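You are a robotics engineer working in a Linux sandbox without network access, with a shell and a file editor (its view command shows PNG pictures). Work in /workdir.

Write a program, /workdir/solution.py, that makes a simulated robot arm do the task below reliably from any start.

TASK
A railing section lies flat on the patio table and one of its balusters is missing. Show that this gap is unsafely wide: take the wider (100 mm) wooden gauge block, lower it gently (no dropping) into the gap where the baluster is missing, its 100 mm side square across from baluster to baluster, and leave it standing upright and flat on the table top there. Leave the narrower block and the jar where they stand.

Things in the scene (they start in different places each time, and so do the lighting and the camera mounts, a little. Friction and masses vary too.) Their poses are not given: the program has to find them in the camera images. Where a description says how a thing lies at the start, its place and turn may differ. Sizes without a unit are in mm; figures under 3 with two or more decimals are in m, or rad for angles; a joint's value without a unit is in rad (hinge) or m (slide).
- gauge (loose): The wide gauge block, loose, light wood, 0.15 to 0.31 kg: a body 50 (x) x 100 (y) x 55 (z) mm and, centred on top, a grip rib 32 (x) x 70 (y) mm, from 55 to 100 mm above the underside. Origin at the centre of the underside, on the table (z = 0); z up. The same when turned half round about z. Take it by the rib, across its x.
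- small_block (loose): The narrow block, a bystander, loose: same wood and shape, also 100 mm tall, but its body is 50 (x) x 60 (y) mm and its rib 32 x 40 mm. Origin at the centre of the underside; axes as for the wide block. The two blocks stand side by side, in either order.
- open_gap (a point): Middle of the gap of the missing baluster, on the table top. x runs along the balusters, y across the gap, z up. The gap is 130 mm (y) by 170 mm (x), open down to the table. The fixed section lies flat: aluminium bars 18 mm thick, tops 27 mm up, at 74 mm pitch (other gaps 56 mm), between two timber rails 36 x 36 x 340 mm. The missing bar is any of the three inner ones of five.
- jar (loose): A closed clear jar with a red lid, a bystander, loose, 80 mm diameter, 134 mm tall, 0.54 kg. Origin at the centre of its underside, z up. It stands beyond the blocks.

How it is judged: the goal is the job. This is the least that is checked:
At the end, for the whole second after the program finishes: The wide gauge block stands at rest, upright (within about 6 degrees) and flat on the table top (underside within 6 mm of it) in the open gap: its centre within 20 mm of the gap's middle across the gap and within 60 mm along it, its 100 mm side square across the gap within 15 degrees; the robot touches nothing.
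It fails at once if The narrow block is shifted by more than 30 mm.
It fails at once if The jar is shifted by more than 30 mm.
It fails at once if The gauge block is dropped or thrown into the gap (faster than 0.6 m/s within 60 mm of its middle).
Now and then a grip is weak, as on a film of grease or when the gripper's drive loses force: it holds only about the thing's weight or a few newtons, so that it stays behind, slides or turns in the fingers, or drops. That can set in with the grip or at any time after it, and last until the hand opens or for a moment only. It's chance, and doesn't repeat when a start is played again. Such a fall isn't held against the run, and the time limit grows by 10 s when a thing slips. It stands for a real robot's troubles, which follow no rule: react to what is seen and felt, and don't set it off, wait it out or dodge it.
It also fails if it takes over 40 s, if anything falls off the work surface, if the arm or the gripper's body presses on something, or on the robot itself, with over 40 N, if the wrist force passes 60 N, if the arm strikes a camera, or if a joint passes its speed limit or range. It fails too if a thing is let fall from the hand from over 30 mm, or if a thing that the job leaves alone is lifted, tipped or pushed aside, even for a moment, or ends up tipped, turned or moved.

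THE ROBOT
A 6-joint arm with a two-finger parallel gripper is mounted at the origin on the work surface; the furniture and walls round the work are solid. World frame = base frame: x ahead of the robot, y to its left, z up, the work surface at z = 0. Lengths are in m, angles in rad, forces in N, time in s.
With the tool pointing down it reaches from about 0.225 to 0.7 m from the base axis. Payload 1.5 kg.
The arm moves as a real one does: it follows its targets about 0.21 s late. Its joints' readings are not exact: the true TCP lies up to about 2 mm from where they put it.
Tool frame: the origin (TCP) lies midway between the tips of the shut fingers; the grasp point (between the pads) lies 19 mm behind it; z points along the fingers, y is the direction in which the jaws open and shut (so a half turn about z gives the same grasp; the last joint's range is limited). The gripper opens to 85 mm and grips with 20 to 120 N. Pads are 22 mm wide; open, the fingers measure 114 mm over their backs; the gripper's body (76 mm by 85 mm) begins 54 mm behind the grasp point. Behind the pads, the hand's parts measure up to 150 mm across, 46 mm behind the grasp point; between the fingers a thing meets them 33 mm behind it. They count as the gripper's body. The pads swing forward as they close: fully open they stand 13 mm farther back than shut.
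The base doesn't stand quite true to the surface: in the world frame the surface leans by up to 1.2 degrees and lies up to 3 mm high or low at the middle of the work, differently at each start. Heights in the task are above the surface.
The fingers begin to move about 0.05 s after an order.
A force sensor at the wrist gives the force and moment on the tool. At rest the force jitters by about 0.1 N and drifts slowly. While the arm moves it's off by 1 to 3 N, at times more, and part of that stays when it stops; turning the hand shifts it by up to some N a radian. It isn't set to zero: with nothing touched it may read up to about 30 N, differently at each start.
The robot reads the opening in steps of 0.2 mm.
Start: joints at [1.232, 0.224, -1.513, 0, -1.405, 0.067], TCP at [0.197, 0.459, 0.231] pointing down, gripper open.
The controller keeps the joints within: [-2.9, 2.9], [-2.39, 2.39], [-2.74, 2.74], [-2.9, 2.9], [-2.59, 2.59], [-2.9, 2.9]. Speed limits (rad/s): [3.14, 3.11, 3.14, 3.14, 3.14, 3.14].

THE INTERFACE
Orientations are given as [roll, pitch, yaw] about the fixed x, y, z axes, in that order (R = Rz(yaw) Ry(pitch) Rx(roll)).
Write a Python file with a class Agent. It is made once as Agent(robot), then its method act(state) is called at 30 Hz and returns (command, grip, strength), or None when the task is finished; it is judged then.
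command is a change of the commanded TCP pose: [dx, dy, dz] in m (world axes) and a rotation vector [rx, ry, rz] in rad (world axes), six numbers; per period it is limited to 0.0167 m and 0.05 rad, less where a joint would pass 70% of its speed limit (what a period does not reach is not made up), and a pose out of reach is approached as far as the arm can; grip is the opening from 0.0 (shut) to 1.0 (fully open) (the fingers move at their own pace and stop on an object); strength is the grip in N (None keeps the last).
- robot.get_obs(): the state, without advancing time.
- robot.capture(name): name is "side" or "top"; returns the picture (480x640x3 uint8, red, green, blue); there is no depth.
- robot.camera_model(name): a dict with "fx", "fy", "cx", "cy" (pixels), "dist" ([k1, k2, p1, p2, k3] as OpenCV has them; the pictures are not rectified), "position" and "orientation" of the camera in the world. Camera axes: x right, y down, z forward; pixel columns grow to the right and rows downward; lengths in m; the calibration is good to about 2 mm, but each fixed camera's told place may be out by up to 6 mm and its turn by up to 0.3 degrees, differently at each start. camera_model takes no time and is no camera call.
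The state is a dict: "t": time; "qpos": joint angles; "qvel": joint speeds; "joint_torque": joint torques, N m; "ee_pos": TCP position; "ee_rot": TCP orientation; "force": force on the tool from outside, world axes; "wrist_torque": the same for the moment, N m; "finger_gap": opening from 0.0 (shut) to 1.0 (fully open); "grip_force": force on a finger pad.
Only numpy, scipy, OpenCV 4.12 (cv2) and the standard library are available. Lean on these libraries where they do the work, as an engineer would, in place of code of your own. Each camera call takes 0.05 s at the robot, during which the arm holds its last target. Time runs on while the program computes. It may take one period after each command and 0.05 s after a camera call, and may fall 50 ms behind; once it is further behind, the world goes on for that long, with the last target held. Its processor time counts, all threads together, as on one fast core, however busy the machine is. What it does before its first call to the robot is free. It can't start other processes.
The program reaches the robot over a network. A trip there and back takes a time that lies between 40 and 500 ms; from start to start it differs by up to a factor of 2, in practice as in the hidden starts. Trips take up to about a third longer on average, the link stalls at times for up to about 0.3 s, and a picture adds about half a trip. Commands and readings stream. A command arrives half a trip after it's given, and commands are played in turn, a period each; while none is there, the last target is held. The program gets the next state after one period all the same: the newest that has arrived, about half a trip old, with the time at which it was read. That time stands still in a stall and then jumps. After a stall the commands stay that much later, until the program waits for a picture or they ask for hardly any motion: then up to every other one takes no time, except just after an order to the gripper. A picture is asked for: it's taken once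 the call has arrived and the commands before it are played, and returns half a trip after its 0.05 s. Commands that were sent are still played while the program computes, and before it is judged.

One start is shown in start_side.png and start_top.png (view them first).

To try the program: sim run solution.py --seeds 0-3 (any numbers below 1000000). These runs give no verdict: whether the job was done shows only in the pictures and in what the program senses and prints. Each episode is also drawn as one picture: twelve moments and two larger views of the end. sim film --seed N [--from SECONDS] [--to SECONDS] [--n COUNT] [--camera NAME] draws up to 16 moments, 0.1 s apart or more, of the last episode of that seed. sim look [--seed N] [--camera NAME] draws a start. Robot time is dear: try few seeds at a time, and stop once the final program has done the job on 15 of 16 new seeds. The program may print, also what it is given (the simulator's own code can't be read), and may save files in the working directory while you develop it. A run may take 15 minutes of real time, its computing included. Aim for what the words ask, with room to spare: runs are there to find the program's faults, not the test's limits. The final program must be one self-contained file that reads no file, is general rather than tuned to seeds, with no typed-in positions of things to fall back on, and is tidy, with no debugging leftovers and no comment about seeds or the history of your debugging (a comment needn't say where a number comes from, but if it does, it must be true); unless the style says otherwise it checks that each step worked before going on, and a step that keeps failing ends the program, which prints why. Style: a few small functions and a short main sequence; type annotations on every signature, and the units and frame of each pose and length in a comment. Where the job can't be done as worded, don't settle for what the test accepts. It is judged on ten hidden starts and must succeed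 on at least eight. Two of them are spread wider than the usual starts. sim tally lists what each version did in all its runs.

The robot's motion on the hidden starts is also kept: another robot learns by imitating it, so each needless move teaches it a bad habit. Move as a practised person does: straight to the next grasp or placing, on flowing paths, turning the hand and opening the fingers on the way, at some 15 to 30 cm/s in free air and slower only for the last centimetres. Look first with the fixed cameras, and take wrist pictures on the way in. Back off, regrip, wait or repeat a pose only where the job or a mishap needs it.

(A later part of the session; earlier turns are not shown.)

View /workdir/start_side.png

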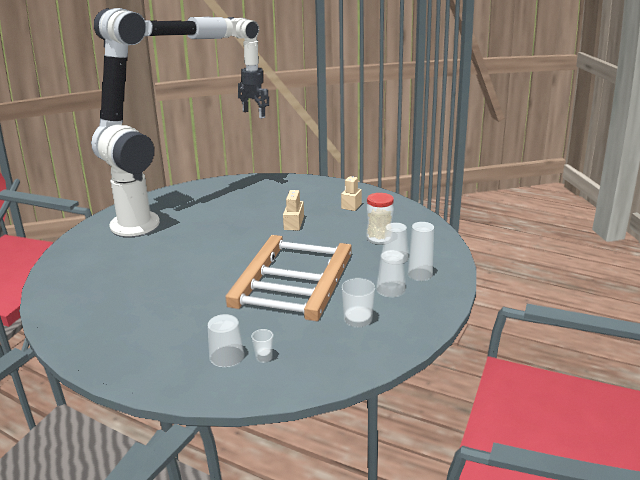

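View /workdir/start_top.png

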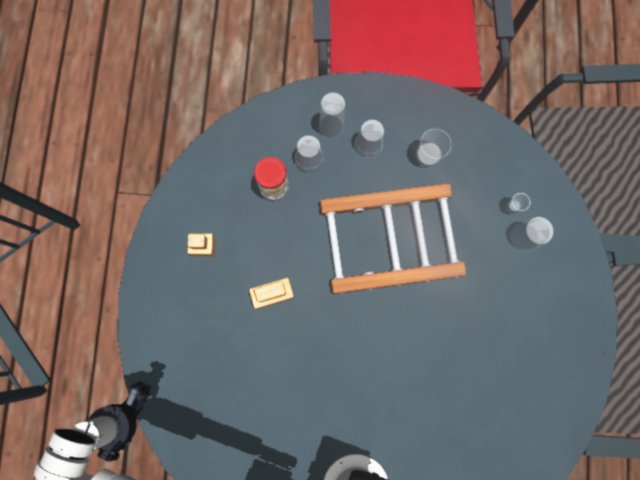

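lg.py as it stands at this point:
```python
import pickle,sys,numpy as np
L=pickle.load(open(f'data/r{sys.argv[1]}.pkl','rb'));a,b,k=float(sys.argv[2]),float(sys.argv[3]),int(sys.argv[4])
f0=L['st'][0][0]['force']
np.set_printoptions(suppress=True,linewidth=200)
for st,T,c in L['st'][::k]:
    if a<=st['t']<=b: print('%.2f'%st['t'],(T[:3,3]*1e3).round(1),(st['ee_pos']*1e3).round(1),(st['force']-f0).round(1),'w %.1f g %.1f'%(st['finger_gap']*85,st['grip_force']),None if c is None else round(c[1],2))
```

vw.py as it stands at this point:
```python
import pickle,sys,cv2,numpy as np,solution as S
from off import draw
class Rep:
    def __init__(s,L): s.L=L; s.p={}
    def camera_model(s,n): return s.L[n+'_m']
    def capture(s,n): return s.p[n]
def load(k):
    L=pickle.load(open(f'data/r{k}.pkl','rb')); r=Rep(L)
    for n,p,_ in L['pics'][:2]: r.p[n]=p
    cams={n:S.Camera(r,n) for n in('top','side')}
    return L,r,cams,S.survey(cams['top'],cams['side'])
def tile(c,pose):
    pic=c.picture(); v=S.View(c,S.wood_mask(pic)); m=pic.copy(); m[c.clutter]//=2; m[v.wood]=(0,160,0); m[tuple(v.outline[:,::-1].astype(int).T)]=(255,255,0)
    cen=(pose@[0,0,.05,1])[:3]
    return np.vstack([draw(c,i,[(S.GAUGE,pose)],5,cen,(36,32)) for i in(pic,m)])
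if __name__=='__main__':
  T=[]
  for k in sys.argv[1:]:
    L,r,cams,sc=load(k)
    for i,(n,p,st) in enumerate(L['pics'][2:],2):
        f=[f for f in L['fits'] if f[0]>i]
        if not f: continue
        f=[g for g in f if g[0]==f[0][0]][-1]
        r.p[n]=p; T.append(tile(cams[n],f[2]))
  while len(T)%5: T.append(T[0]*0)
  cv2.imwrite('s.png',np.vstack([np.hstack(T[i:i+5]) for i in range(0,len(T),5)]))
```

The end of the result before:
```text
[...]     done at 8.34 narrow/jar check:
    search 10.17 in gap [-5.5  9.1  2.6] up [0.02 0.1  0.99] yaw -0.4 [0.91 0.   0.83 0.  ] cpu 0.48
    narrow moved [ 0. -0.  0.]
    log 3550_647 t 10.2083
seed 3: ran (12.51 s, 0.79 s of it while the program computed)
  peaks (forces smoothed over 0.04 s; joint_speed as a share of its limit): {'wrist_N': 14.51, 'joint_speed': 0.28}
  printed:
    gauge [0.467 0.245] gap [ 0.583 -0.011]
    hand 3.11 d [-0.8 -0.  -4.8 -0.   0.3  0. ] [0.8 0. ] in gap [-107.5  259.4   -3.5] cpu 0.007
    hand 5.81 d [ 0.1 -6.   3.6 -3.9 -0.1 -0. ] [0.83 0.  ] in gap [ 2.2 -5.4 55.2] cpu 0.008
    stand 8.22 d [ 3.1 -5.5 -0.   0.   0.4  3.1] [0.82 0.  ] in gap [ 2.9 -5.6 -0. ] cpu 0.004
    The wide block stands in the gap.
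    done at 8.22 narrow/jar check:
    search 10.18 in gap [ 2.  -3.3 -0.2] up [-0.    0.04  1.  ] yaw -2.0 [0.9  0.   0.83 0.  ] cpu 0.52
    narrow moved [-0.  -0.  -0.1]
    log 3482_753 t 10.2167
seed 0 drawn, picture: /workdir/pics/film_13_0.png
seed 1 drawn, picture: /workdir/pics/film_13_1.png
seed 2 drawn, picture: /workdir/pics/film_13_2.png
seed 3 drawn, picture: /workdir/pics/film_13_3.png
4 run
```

```bash
cd /workdir; python3 lg.py 3955_925 2.7 3.8 1; echo; python3 lg.py 3482_753 2.7 3.6 1; echo;python3 lg.py 3482_753 5.4 8.3 1; python3 lg.py 3550_647 6.8 7.8 1; python3 vw.py 3955_925 3742_869 3550_647 3482_753
```

View /workdir/s.png

```text
2.72 [508.6 308.5  67. ] [508.8 308.9  74.2] [ 0.3  0.  -0.1] w 67.9 g 0.0 0.8
2.75 [508.6 308.5  67. ] [508.8 308.8  72.6] [0.2 0.2 0.1] w 67.9 g 0.0 0.0
2.78 [508.6 308.5  67. ] [508.8 308.8  71.3] [0.2 0.6 0.4] w 67.9 g 0.0 0.0
2.82 [508.6 308.5  67. ] [508.9 308.7  70.5] [-0.1  0.2  0.2] w 67.9 g 0.0 0.0
2.85 [508.6 308.5  67. ] [509.  308.7  69.9] [ 0.4  0.4 -0. ] w 67.9 g 0.0 0.0
2.88 [508.6 308.5  67. ] [509.  308.7  69.5] [ 0.3  0.5 -0.2] w 66.7 g 0.0 0.0
2.92 [508.6 308.5  67. ] [509.  308.9  69.1] [-0.   0.4 -0.1] w 61.1 g 0.0 0.0
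2.95 [508.6 308.5  67. ] [508.9 308.9  68.8] [-0.1  0.4 -0.2] w 56.2 g 0.0 0.0
2.98 [508.6 308.5  67. ] [509.  308.9  68.6] [-0.3  0.4 -0.2] w 52.5 g 0.0 0.0
3.02 [508.6 308.5  67. ] [509.  308.9  68.4] [ 0.1  0.5 -0.1] w 46.2 g 0.0 0.0
3.05 [508.6 308.5  67. ] [509.  308.9  68.3] [ 0.1  0.2 -0.1] w 41.2 g 0.0 0.0
3.08 [508.6 308.5  67. ] [509.  308.9  68.2] [2.5 0.9 0.5] w 37.6 g 0.8 0.0
3.12 [509.1 308.9  68.3] [509.1 308.9  68.3] [-7.7 -2.1 25.1] w 31.5 g 29.3 0.0
3.15 [509.1 308.9  68.3] [509.4 309.1  68.4] [0.6 1.4 8.3] w 31.5 g 30.9 0.0
3.32 [509.1 308.9  68.5] [509.4 309.1  68.4] [ 0.8  1.4 10.1] w 31.5 g 31.3 0.0
3.34 [509.1 308.9  69. ] [509.4 309.1  68.4] [ 0.8  1.5 10. ] w 31.5 g 31.2 0.0
3.38 [509.1 308.9  70. ] [509.4 309.1  68.4] [0.9 1.3 9.9] w 31.5 g 31.2 0.0
3.41 [509.1 308.9  71.6] [509.4 309.1  68.4] [ 0.9  1.3 10.2] w 31.5 g 31.2 0.0
3.45 [509.1 308.9  73.6] [509.4 309.1  68.4] [ 0.7  1.6 10.1] w 31.5 g 31.2 0.0
3.48 [509.1 308.9  76.2] [509.4 309.1  68.4] [ 1.   1.3 10.1] w 31.5 g 31.2 0.0
3.52 [509.1 308.9  79.3] [509.4 309.1  68.4] [ 0.7  1.4 10.1] w 31.5 g 31.2 0.0
3.55 [509.1 308.9  83. ] [509.4 309.1  68.4] [ 0.9  1.5 10.2] w 31.5 g 31.2 0.0
3.58 [509.1 308.9  87.1] [509.4 309.1  68.4] [0.6 1.4 9.9] w 31.5 g 31.2 0.0
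3.62 [509.1 308.9  91.6] [509.4 309.1  68.4] [ 0.9  1.5 10. ] w 31.5 g 31.2 0.0
3.64 [509.1 308.9  96.3] [509.4 309.1  68.4] [1.8 2.  9.1] w 31.5 g 31.1 0.0
3.68 [509.1 308.9 101. ] [508.6 308.7  68.4] [ 0.5  0.5 -3.6] w 31.5 g 29.9 0.0
3.72 [509.1 308.9 105.6] [507.2 308.1  69. ] [ 0.3  0.7 -2.9] w 31.5 g 29.9 0.0
3.74 [509.1 308.9 110.3] [506.2 307.5  69.9] [ 0.3  0.3 -4.1] w 31.5 g 29.9 0.0
3.78 [509.1 308.8 114.9] [505.4 307.1  73.1] [-0.1  0.7 -3.8] w 31.5 g 29.9 0.0

2.71 [466.6 244.6  67. ] [466.5 245.4  73.6] [-0.1 -0.4 -1.1] w 67.9 g 0.0 0.8
2.74 [466.6 244.6  67. ] [466.5 245.3  72.1] [ 0.2 -0.2 -0.6] w 67.9 g 0.0 0.0
2.78 [466.6 244.6  67. ] [466.5 245.3  70.7] [-0.  -0.6 -0.6] w 67.9 g 0.0 0.0
2.82 [466.6 244.6  67. ] [466.6 245.3  69.9] [-0.  -0.4 -0.3] w 67.9 g 0.0 0.0
2.85 [466.6 244.6  67. ] [466.7 245.3  69.4] [ 0.4 -0.4 -0.2] w 67.9 g 0.0 0.0
2.88 [466.6 244.6  67. ] [466.7 245.3  69.1] [ 0.1 -0.7 -0.5] w 65.6 g 0.0 0.0
2.92 [466.6 244.6  67. ] [466.8 245.3  68.8] [ 0.1 -0.3 -0.6] w 59.8 g 0.0 0.0
2.95 [466.6 244.6  67. ] [466.8 245.3  68.6] [-0.1 -0.3 -0.4] w 55.1 g 0.0 0.0
2.98 [466.6 244.6  67. ] [466.8 245.3  68.4] [ 0.1 -0.5 -0.3] w 50.1 g 0.0 0.0
3.02 [466.6 244.6  67. ] [466.8 245.2  68.3] [-0.  -0.6 -0.5] w 45.1 g 0.0 0.0
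3.04 [466.6 244.6  67. ] [466.8 245.2  68.2] [ 0.1 -0.6 -0.3] w 41.2 g 0.0 0.0
3.08 [466.6 244.6  67. ] [466.9 245.2  68.1] [-0.4  0.7 -0.3] w 35.0 g 0.4 0.0
3.11 [467.  245.1  68.2] [467.  245.1  68.2] [-3.7 -4.7 22. ] w 31.5 g 25.8 0.0
3.14 [467.  245.1  68.2] [467.2 245.1  68.3] [-0.6  0.4  4.2] w 31.5 g 30.9 0.0
3.30 [467.  245.1  68.3] [467.2 245.1  68.2] [-0.  -0.4  7. ] w 31.5 g 31.3 0.0
3.33 [467.  245.1  68.9] [467.2 245.1  68.2] [-0.1 -0.4  7.1] w 31.5 g 31.3 0.0
3.38 [467.  245.1  69.9] [467.2 245.1  68.2] [-0.1 -0.5  7.2] w 31.5 g 31.4 0.0
3.41 [467.  245.1  71.5] [467.2 245.1  68.2] [-0.2 -0.6  7. ] w 31.5 g 31.4 0.0
3.44 [467.  245.1  73.5] [467.2 245.1  68.2] [-0.3 -0.5  7.2] w 31.5 g 31.4 0.0
3.48 [467.  245.1  76.1] [467.2 245.1  68.2] [-0.1 -0.2  6.9] w 31.5 g 31.4 0.0
3.51 [467.  245.1  79.2] [467.2 245.1  68.2] [-0.3 -0.3  7.1] w 31.5 g 31.4 0.0
3.53 [467.  245.1  82.9] [467.2 245.1  68.2] [-0.2 -0.5  7.1] w 31.5 g 31.4 0.0
3.57 [467.  245.1  87. ] [467.2 245.1  68.2] [-0.2 -0.5  7.2] w 31.5 g 31.4 0.0

5.40 [582.7 -10.8 131.1] [570.5  20.4 146.9] [ 0.3 -0.1 -1.5] w 31.5 g 30.2 0.0
5.44 [582.8 -10.9 128.9] [573.5  13.6 146.3] [ 0.3 -0.9 -1.1] w 31.5 g 30.2 0.0
5.47 [582.8 -10.9 126.7] [575.1  10.  145.8] [-0.2 -0.2 -2.8] w 31.5 g 30.2 0.0
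5.50 [582.8 -10.9 124.7] [577.    5.6 144.9] [-0.  -1.2 -2.7] w 31.5 g 30.2 0.0
5.53 [582.8 -10.9 122.9] [578.5   1.9 143.8] [ 0.4 -0.5 -2.4] w 31.5 g 30.2 0.0
5.58 [582.8 -10.9 121.4] [579.6  -2.  142.2] [ 0.8 -1.  -1.9] w 31.5 g 30.2 0.0
5.61 [582.8 -10.9 120.2] [580.   -4.3 140.6] [ 0.6 -1.  -1.9] w 31.5 g 30.2 0.0
5.63 [582.8 -10.9 119.2] [579.9  -5.7 139.2] [ 0.4 -0.9 -1.8] w 31.5 g 30.2 0.0
5.67 [582.8 -10.9 118.5] [580.1  -7.4 136.5] [-0.6 -0.7 -1.9] w 31.5 g 30.2 0.0
5.71 [582.8 -10.9 118. ] [580.9  -8.3 134.4] [-0.5  0.3 -1.2] w 31.5 g 30.2 0.0
5.74 [582.8 -10.9 117.8] [581.8  -8.9 132.3] [-0.2  0.1 -2.1] w 31.5 g 30.2 0.0
5.78 [582.8 -10.9 117.8] [582.7  -9.3 130.5] [ 0.5 -0.7 -2.6] w 31.5 g 30.2 0.0
5.81 [582.8 -10.9 117.8] [583.4  -9.6 128.9] [-0.1 -0.4 -2.5] w 31.5 g 30.2 0.0
5.84 [582.8 -10.9 117.5] [584.   -9.8 127.4] [-0.4 -0.7 -2.7] w 31.5 g 30.2 0.0
6.00 [582.8 -10.8 116.5] [584.4 -10.3 122.3] [-0.8 -0.2 -2.8] w 31.5 g 30.2 0.0
6.03 [582.8 -10.7 115. ] [584.1 -10.4 121.5] [-0.4 -0.1 -2.4] w 31.5 g 30.2 0.0
6.07 [582.8 -10.5 113.2] [583.8 -10.4 120.8] [-0.4 -0.2 -2.4] w 31.5 g 30.2 0.0
6.10 [582.8 -10.3 111.4] [583.7 -10.5 120.3] [-0.1 -0.2 -2.4] w 31.5 g 30.2 0.0
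6.12 [582.8 -10.1 109.5] [583.6 -10.6 120. ] [-0.1 -0.1 -2.5] w 31.5 g 30.2 0.0
6.17 [582.8  -9.9 107.7] [583.6 -11.  119.5] [-0.2  0.2 -2. ] w 31.5 g 30.2 0.0
6.20 [582.8  -9.8 105.9] [583.6 -11.5 119. ] [-0.2 -0.8 -1.7] w 31.5 g 30.2 0.0
6.23 [582.8  -9.7 104.1] [583.6 -11.5 118.2] [-0.7 -0.4 -1.8] w 31.5 g 30.2 0.0
6.26 [582.8  -9.6 102.2] [583.6 -11.3 117.4] [-0.1  0.7 -1.8] w 31.5 g 30.2 0.0
6.29 [582.8  -9.6 100.4] [583.5 -10.9 116.1] [-0.3  0.3 -2. ] w 31.5 g 30.2 0.0
6.33 [582.8  -9.6  98.6] [583.4 -10.6 114.2] [-0.4  0.1 -2.8] w 31.5 g 30.1 0.0
6.37 [582.8  -9.6  96.7] [583.3 -10.4 112.6] [-0.3  0.4 -2.5] w 31.5 g 30.1 0.0
6.40 [582.8  -9.6  94.9] [583.2 -10.4 110.9] [ 0.3  0.5 -2.9] w 31.5 g 30.1 0.0
6.43 [582.8  -9.6  93.1] [583.2 -10.4 109.1] [ 0.1 -0.5 -2.6] w 31.5 g 30.1 0.0
6.47 [582.8  -9.6  91.2] [583.1 -10.4 107.3] [ 0.  -0.6 -2.4] w 31.5 g 30.1 0.0
6.50 [582.8  -9.6  89.4] [583.1 -10.4 105.4] [-0.4 -0.3 -2.1] w 31.5 g 30.1 0.0
6.53 [582.8  -9.6  87.6] [583.1 -10.4 104.1] [-0.9 -0.3 -2.6] w 31.5 g 30.1 0.0
6.57 [582.8  -9.6  85.7] [583.  -10.3 101.8] [-0.2  0.1 -2. ] w 31.5 g 30.1 0.0
6.59 [582.8  -9.6  83.9] [583.  -10.2 100.4] [ 0.1 -0.  -1.5] w 31.5 g 30.1 0.0
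6.62 [582.8  -9.6  82.1] [583.  -10.1  98.6] [ 0.1  0.5 -1.9] w 31.5 g 30.1 0.0
6.66 [582.8  -9.6  80.2] [583.  -10.   96.8] [-0.2  0.7 -2.5] w 31.5 g 30.1 0.0
6.70 [582.8  -9.6  78.4] [583.   -9.8  94.6] [-0.4  0.3 -2.2] w 31.5 g 30.1 0.0
6.72 [582.8  -9.6  76.9] [583.   -9.7  93.2] [ 0.3  0.2 -2.5] w 31.5 g 30.1 0.0
6.77 [582.8  -9.6  75.9] [583.   -9.6  90.9] [ 0.3  0.4 -2.2] w 31.5 g 30.1 0.0
6.80 [582.8  -9.6  75.2] [583.   -9.5  89.1] [-0.1 -0.4 -2.7] w 31.5 g 30.1 0.0
6.83 [582.8  -9.6  74.6] [583.   -9.4  87.3] [-0.7 -0.1 -2.6] w 31.5 g 30.1 0.0
6.86 [582.8  -9.6  74. ] [583.   -9.4  85.9] [-0.4  0.2 -2.8] w 31.5 g 30.1 0.0
6.89 [582.8  -9.6  73.4] [582.9  -9.3  84.1] [ 0.  -0.4 -3.1] w 31.5 g 30.1 0.0
6.93 [582.8  -9.6  72.8] [582.9  -9.3  82. ] [ 0.1 -0.2 -2.6] w 31.5 g 30.1 0.0
6.97 [582.8  -9.6  72.2] [582.9  -9.3  80.5] [-0.   0.2 -2.7] w 31.5 g 30.1 0.0
6.99 [582.8  -9.6  71.6] [582.8  -9.3  79.5] [ 0.4 -0.5 -3. ] w 31.5 g 30.1 0.0
7.03 [582.8  -9.6  71. ] [582.8  -9.3  78.3] [-0.  -0.8 -2.7] w 31.5 g 30.1 0.0
7.07 [582.8  -9.6  70.4] [582.8  -9.3  77.1] [-0.1 -0.7 -2.1] w 31.5 g 30.1 0.0
7.09 [582.8  -9.6  69.8] [582.8  -9.3  76.4] [ 0.3 -0.5 -2.2] w 31.5 g 30.1 0.0
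7.13 [582.8  -9.6  69.2] [582.9  -9.3  75.4] [ 0.2 -0.5 -3.1] w 31.5 g 30.1 0.0
7.17 [582.8  -9.6  68.6] [583.   -9.3  74.8] [-0.2 -0.6 -2.6] w 31.5 g 30.1 0.0
7.20 [582.8  -9.6  68. ] [583.   -9.3  74.1] [-0.1 -0.4 -2.4] w 31.5 g 30.1 0.0
7.23 [582.8  -9.6  67.4] [583.   -9.3  73.5] [ 0.3 -0.6 -2.5] w 31.5 g 30.1 0.0
7.26 [582.8  -9.6  66.8] [583.   -9.3  73. ] [ 0.1 -0.5 -2.6] w 31.5 g 30.1 0.0
7.30 [582.8  -9.6  66.2] [583.   -9.4  72.2] [-0.1 -0.4 -2.6] w 31.5 g 30.1 0.0
7.32 [582.8  -9.6  65.6] [583.   -9.4  71.9] [-0.4 -0.4 -2.5] w 31.5 g 30.1 0.0
7.32 [582.8  -9.6  65. ] [583.   -9.4  71.9] [-0.4 -0.4 -2.5] w 31.5 g 30.1 0.0
7.32 [582.8  -9.6  64.4] [583.   -9.4  71.9] [-0.4 -0.4 -2.5] w 31.5 g 30.1 0.0
7.43 [583.4  -9.3  70.8] [583.4  -9.3  70.8] [-2.5  1.3 10.3] w 31.5 g 31.7 0.0
7.47 [583.4  -9.3  70.8] [583.7  -9.3  70.7] [-2.6  1.6 10.9] w 31.5 g 31.8 0.8
7.50 [583.4  -9.3  70.8] [583.9  -9.3  70.6] [-1.7  1.7 11.7] w 31.5 g 31.9 0.8
7.53 [583.4  -9.3  70.8] [584.2  -9.4  70.5] [-2.7  1.7 14.9] w 31.5 g 32.3 0.8
7.56 [583.4  -9.3  70.8] [584.4  -9.3  70.3] [-2.6  2.2 12.8] w 31.5 g 32.1 0.8
7.60 [583.4  -9.3  70.8] [584.8  -9.4  70.1] [-1.6  1.9 13.2] w 31.5 g 32.2 0.8
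7.62 [583.4  -9.3  70.8] [584.8  -9.3  70. ] [ 2.3 -0.4  2.7] w 31.9 g 3.6 0.8
7.67 [583.4  -9.4  71.3] [584.5  -9.4  69.5] [ 0.  -0.3  0.7] w 37.4 g 0.0 0.8
7.69 [583.4  -9.4  72.5] [584.2  -9.4  69.2] [-0.7 -0.6 -1.2] w 40.9 g 0.0 0.8
7.73 [583.4  -9.6  74.6] [584.2  -9.4  69.2] [ 0.1 -0.2 -0.1] w 47.1 g 0.0 0.8
7.77 [583.4  -9.8  77.7] [584.2  -9.4  69.2] [ 0.  -0.4 -0.1] w 51.9 g 0.0 0.8
7.80 [583.4 -10.   81.8] [584.2  -9.4  69.2] [-0.2 -0.7 -0.5] w 56.9 g 0.0 0.8
7.83 [583.4 -10.3  86.8] [584.2  -9.4  69.2] [-0.1 -0.3 -0.4] w 61.7 g 0.0 0.8
7.87 [583.4 -10.7  92.6] [584.2  -9.4  69.2] [-0.1 -0.6 -0.2] w 66.5 g 0.0 0.8
7.90 [583.4 -11.1  99. ] [584.1  -9.4  69.2] [-0.1 -0.4  0.1] w 67.8 g 0.0 0.8
7.93 [583.4 -11.5 105.7] [583.4  -9.4  69.2] [-0.2 -0.2  0.1] w 67.9 g 0.0 0.8
7.97 [583.4 -11.9 112.4] [582.5  -9.4  69.2] [-0.1 -0.3 -0.1] w 67.9 g 0.0 0.8
7.99 [583.5 -12.3 118.7] [581.7  -9.3  69.3] [-0.5 -0.2 -0.8] w 67.9 g 0.0 0.8
8.03 [583.5 -12.7 124.5] [580.2  -9.3  70.2] [-0.6 -0.7 -1.2] w 67.9 g 0.0 0.8
8.07 [583.5 -13.  129.4] [579.4  -9.3  72.2] [-0.2 -0.4 -1.4] w 67.9 g 0.0 0.8
8.10 [583.5 -13.2 133.3] [579.2  -9.2  75.7] [-0.3 -0.4 -1.5] w 67.9 g 0.0 0.8
8.13 [583.5 -13.4 136.3] [579.6  -9.1  80.4] [-1.  -1.2 -1.2] w 67.9 g 0.0 0.8
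8.16 [583.5 -13.5 138.3] [580.2  -9.1  84.6] [-0.7 -0.4 -1.2] w 67.9 g 0.0 0.8
8.19 [583.5 -13.6 139.4] [581.1  -9.2  90.8] [-0.5 -1.  -0.9] w 67.9 g 0.0 0.8
8.22 [583.5 -13.6 139.8] [581.9  -9.4  97.2] [-0.6 -0.1 -0.2] w 67.9 g 0.0 0.8
8.26 [583.5 -13.6 139.8] [582.5  -9.7 103.5] [-1.6  0.6  0.2] w 67.9 g 0.0 0.8
6.81 [544.5  39.1  70.5] [544.6  39.3  85.7] [ 1.2  0.  -1.2] w 31.5 g 31.0 0.0
6.83 [544.5  39.1  69.6] [544.6  39.3  84.4] [ 0.5 -0.1 -1.4] w 31.5 g 31.0 0.0
6.88 [544.5  39.1  69. ] [544.6  39.3  82.2] [ 0.4 -0.3 -0.7] w 31.5 g 31.0 0.0
6.91 [544.5  39.1  68.4] [544.7  39.3  80.5] [-0.3  0.1 -1.2] w 31.5 g 31.0 0.0
6.94 [544.5  39.1  67.8] [544.7  39.3  78.7] [ 0.3  0.2 -1.4] w 31.5 g 31.0 0.0
6.97 [544.5  39.1  67.2] [544.7  39.3  77.4] [ 0.1 -0.2 -1.8] w 31.5 g 31.0 0.0
7.00 [544.5  39.1  66.6] [544.6  39.3  75.8] [ 0.5 -0.2 -1.8] w 31.5 g 31.0 0.0
7.03 [544.5  39.1  66. ] [544.6  39.3  74.3] [-0.1  0.2 -1.9] w 31.5 g 31.0 0.0
7.08 [544.5  39.1  65.4] [544.5  39.3  72.7] [ 0.2 -0.  -2.1] w 31.5 g 31.0 0.0
7.11 [544.5  39.1  64.8] [544.5  39.3  71.6] [ 0.2 -0.1 -1.5] w 31.5 g 31.0 0.0
7.13 [544.5  39.1  64.2] [544.5  39.3  70.9] [ 0.4 -0.2 -1.7] w 31.5 g 31.0 0.0
7.17 [544.5  39.1  63.6] [544.6  39.3  70.1] [ 0.3 -0.  -1.7] w 31.5 g 31.0 0.0
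7.21 [544.5  39.1  63. ] [544.6  39.3  69.1] [-0.   0.1 -1.5] w 31.5 g 31.0 0.0
7.24 [544.5  39.1  62.4] [544.7  39.3  68.5] [-0.1 -0.4 -1.4] w 31.5 g 31.0 0.0
7.28 [544.5  39.1  61.8] [544.7  39.4  67.8] [-0.1 -0.5 -0.9] w 31.5 g 31.0 0.0
7.31 [544.5  39.1  61.2] [544.7  39.4  67.2] [-0.1 -0.1 -1.4] w 31.5 g 31.0 0.0
7.33 [544.5  39.1  60.6] [544.7  39.4  66.7] [-0.3  0.1 -2. ] w 31.5 g 31.0 0.0
7.37 [544.5  39.1  60. ] [544.7  39.4  66.1] [-0.4  0.2 -1.6] w 31.5 g 31.0 0.0
7.41 [544.5  39.1  59.4] [544.7  39.4  65.3] [-0.2  0.  -1.6] w 31.5 g 31.0 0.0
7.44 [544.5  39.1  58.8] [544.7  39.4  64.6] [-0.  -0.3 -1.6] w 31.5 g 31.0 0.0
7.47 [544.5  39.1  58.2] [544.7  39.4  64. ] [-0.2 -0.3 -1.6] w 31.5 g 31.0 0.0
7.51 [544.5  39.1  57.6] [544.7  39.4  63.4] [ 0.2 -0.  -2.1] w 31.5 g 31.0 0.0
7.54 [544.8  39.4  63. ] [544.8  39.4  63. ] [-1.7  2.3  8.6] w 31.5 g 32.2 0.0
7.57 [544.8  39.4  63. ] [544.9  39.4  63. ] [-2.4  3.1 13.1] w 31.5 g 32.7 0.8
7.60 [544.8  39.4  63. ] [545.   39.4  62.9] [-3.2  3.  14.9] w 31.5 g 32.9 0.8
7.63 [544.8  39.4  63. ] [545.1  39.5  62.8] [-3.6  3.3 16. ] w 31.5 g 33.2 0.8
7.67 [544.8  39.4  63. ] [545.4  39.5  62.7] [-2.8  1.9 15.1] w 31.5 g 33.2 0.8
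7.71 [544.8  39.4  63. ] [545.4  39.4  62.3] [-0.4 -0.5 -1.1] w 35.0 g 0.0 0.8
7.74 [544.8  39.4  63.6] [545.3  39.4  62. ] [-0.5 -0.2 -0.9] w 39.8 g 0.0 0.8
7.77 [544.8  39.4  64.8] [545.4  39.4  62. ] [ 0.  -0.1  0.2] w 43.5 g 0.0 0.8
```

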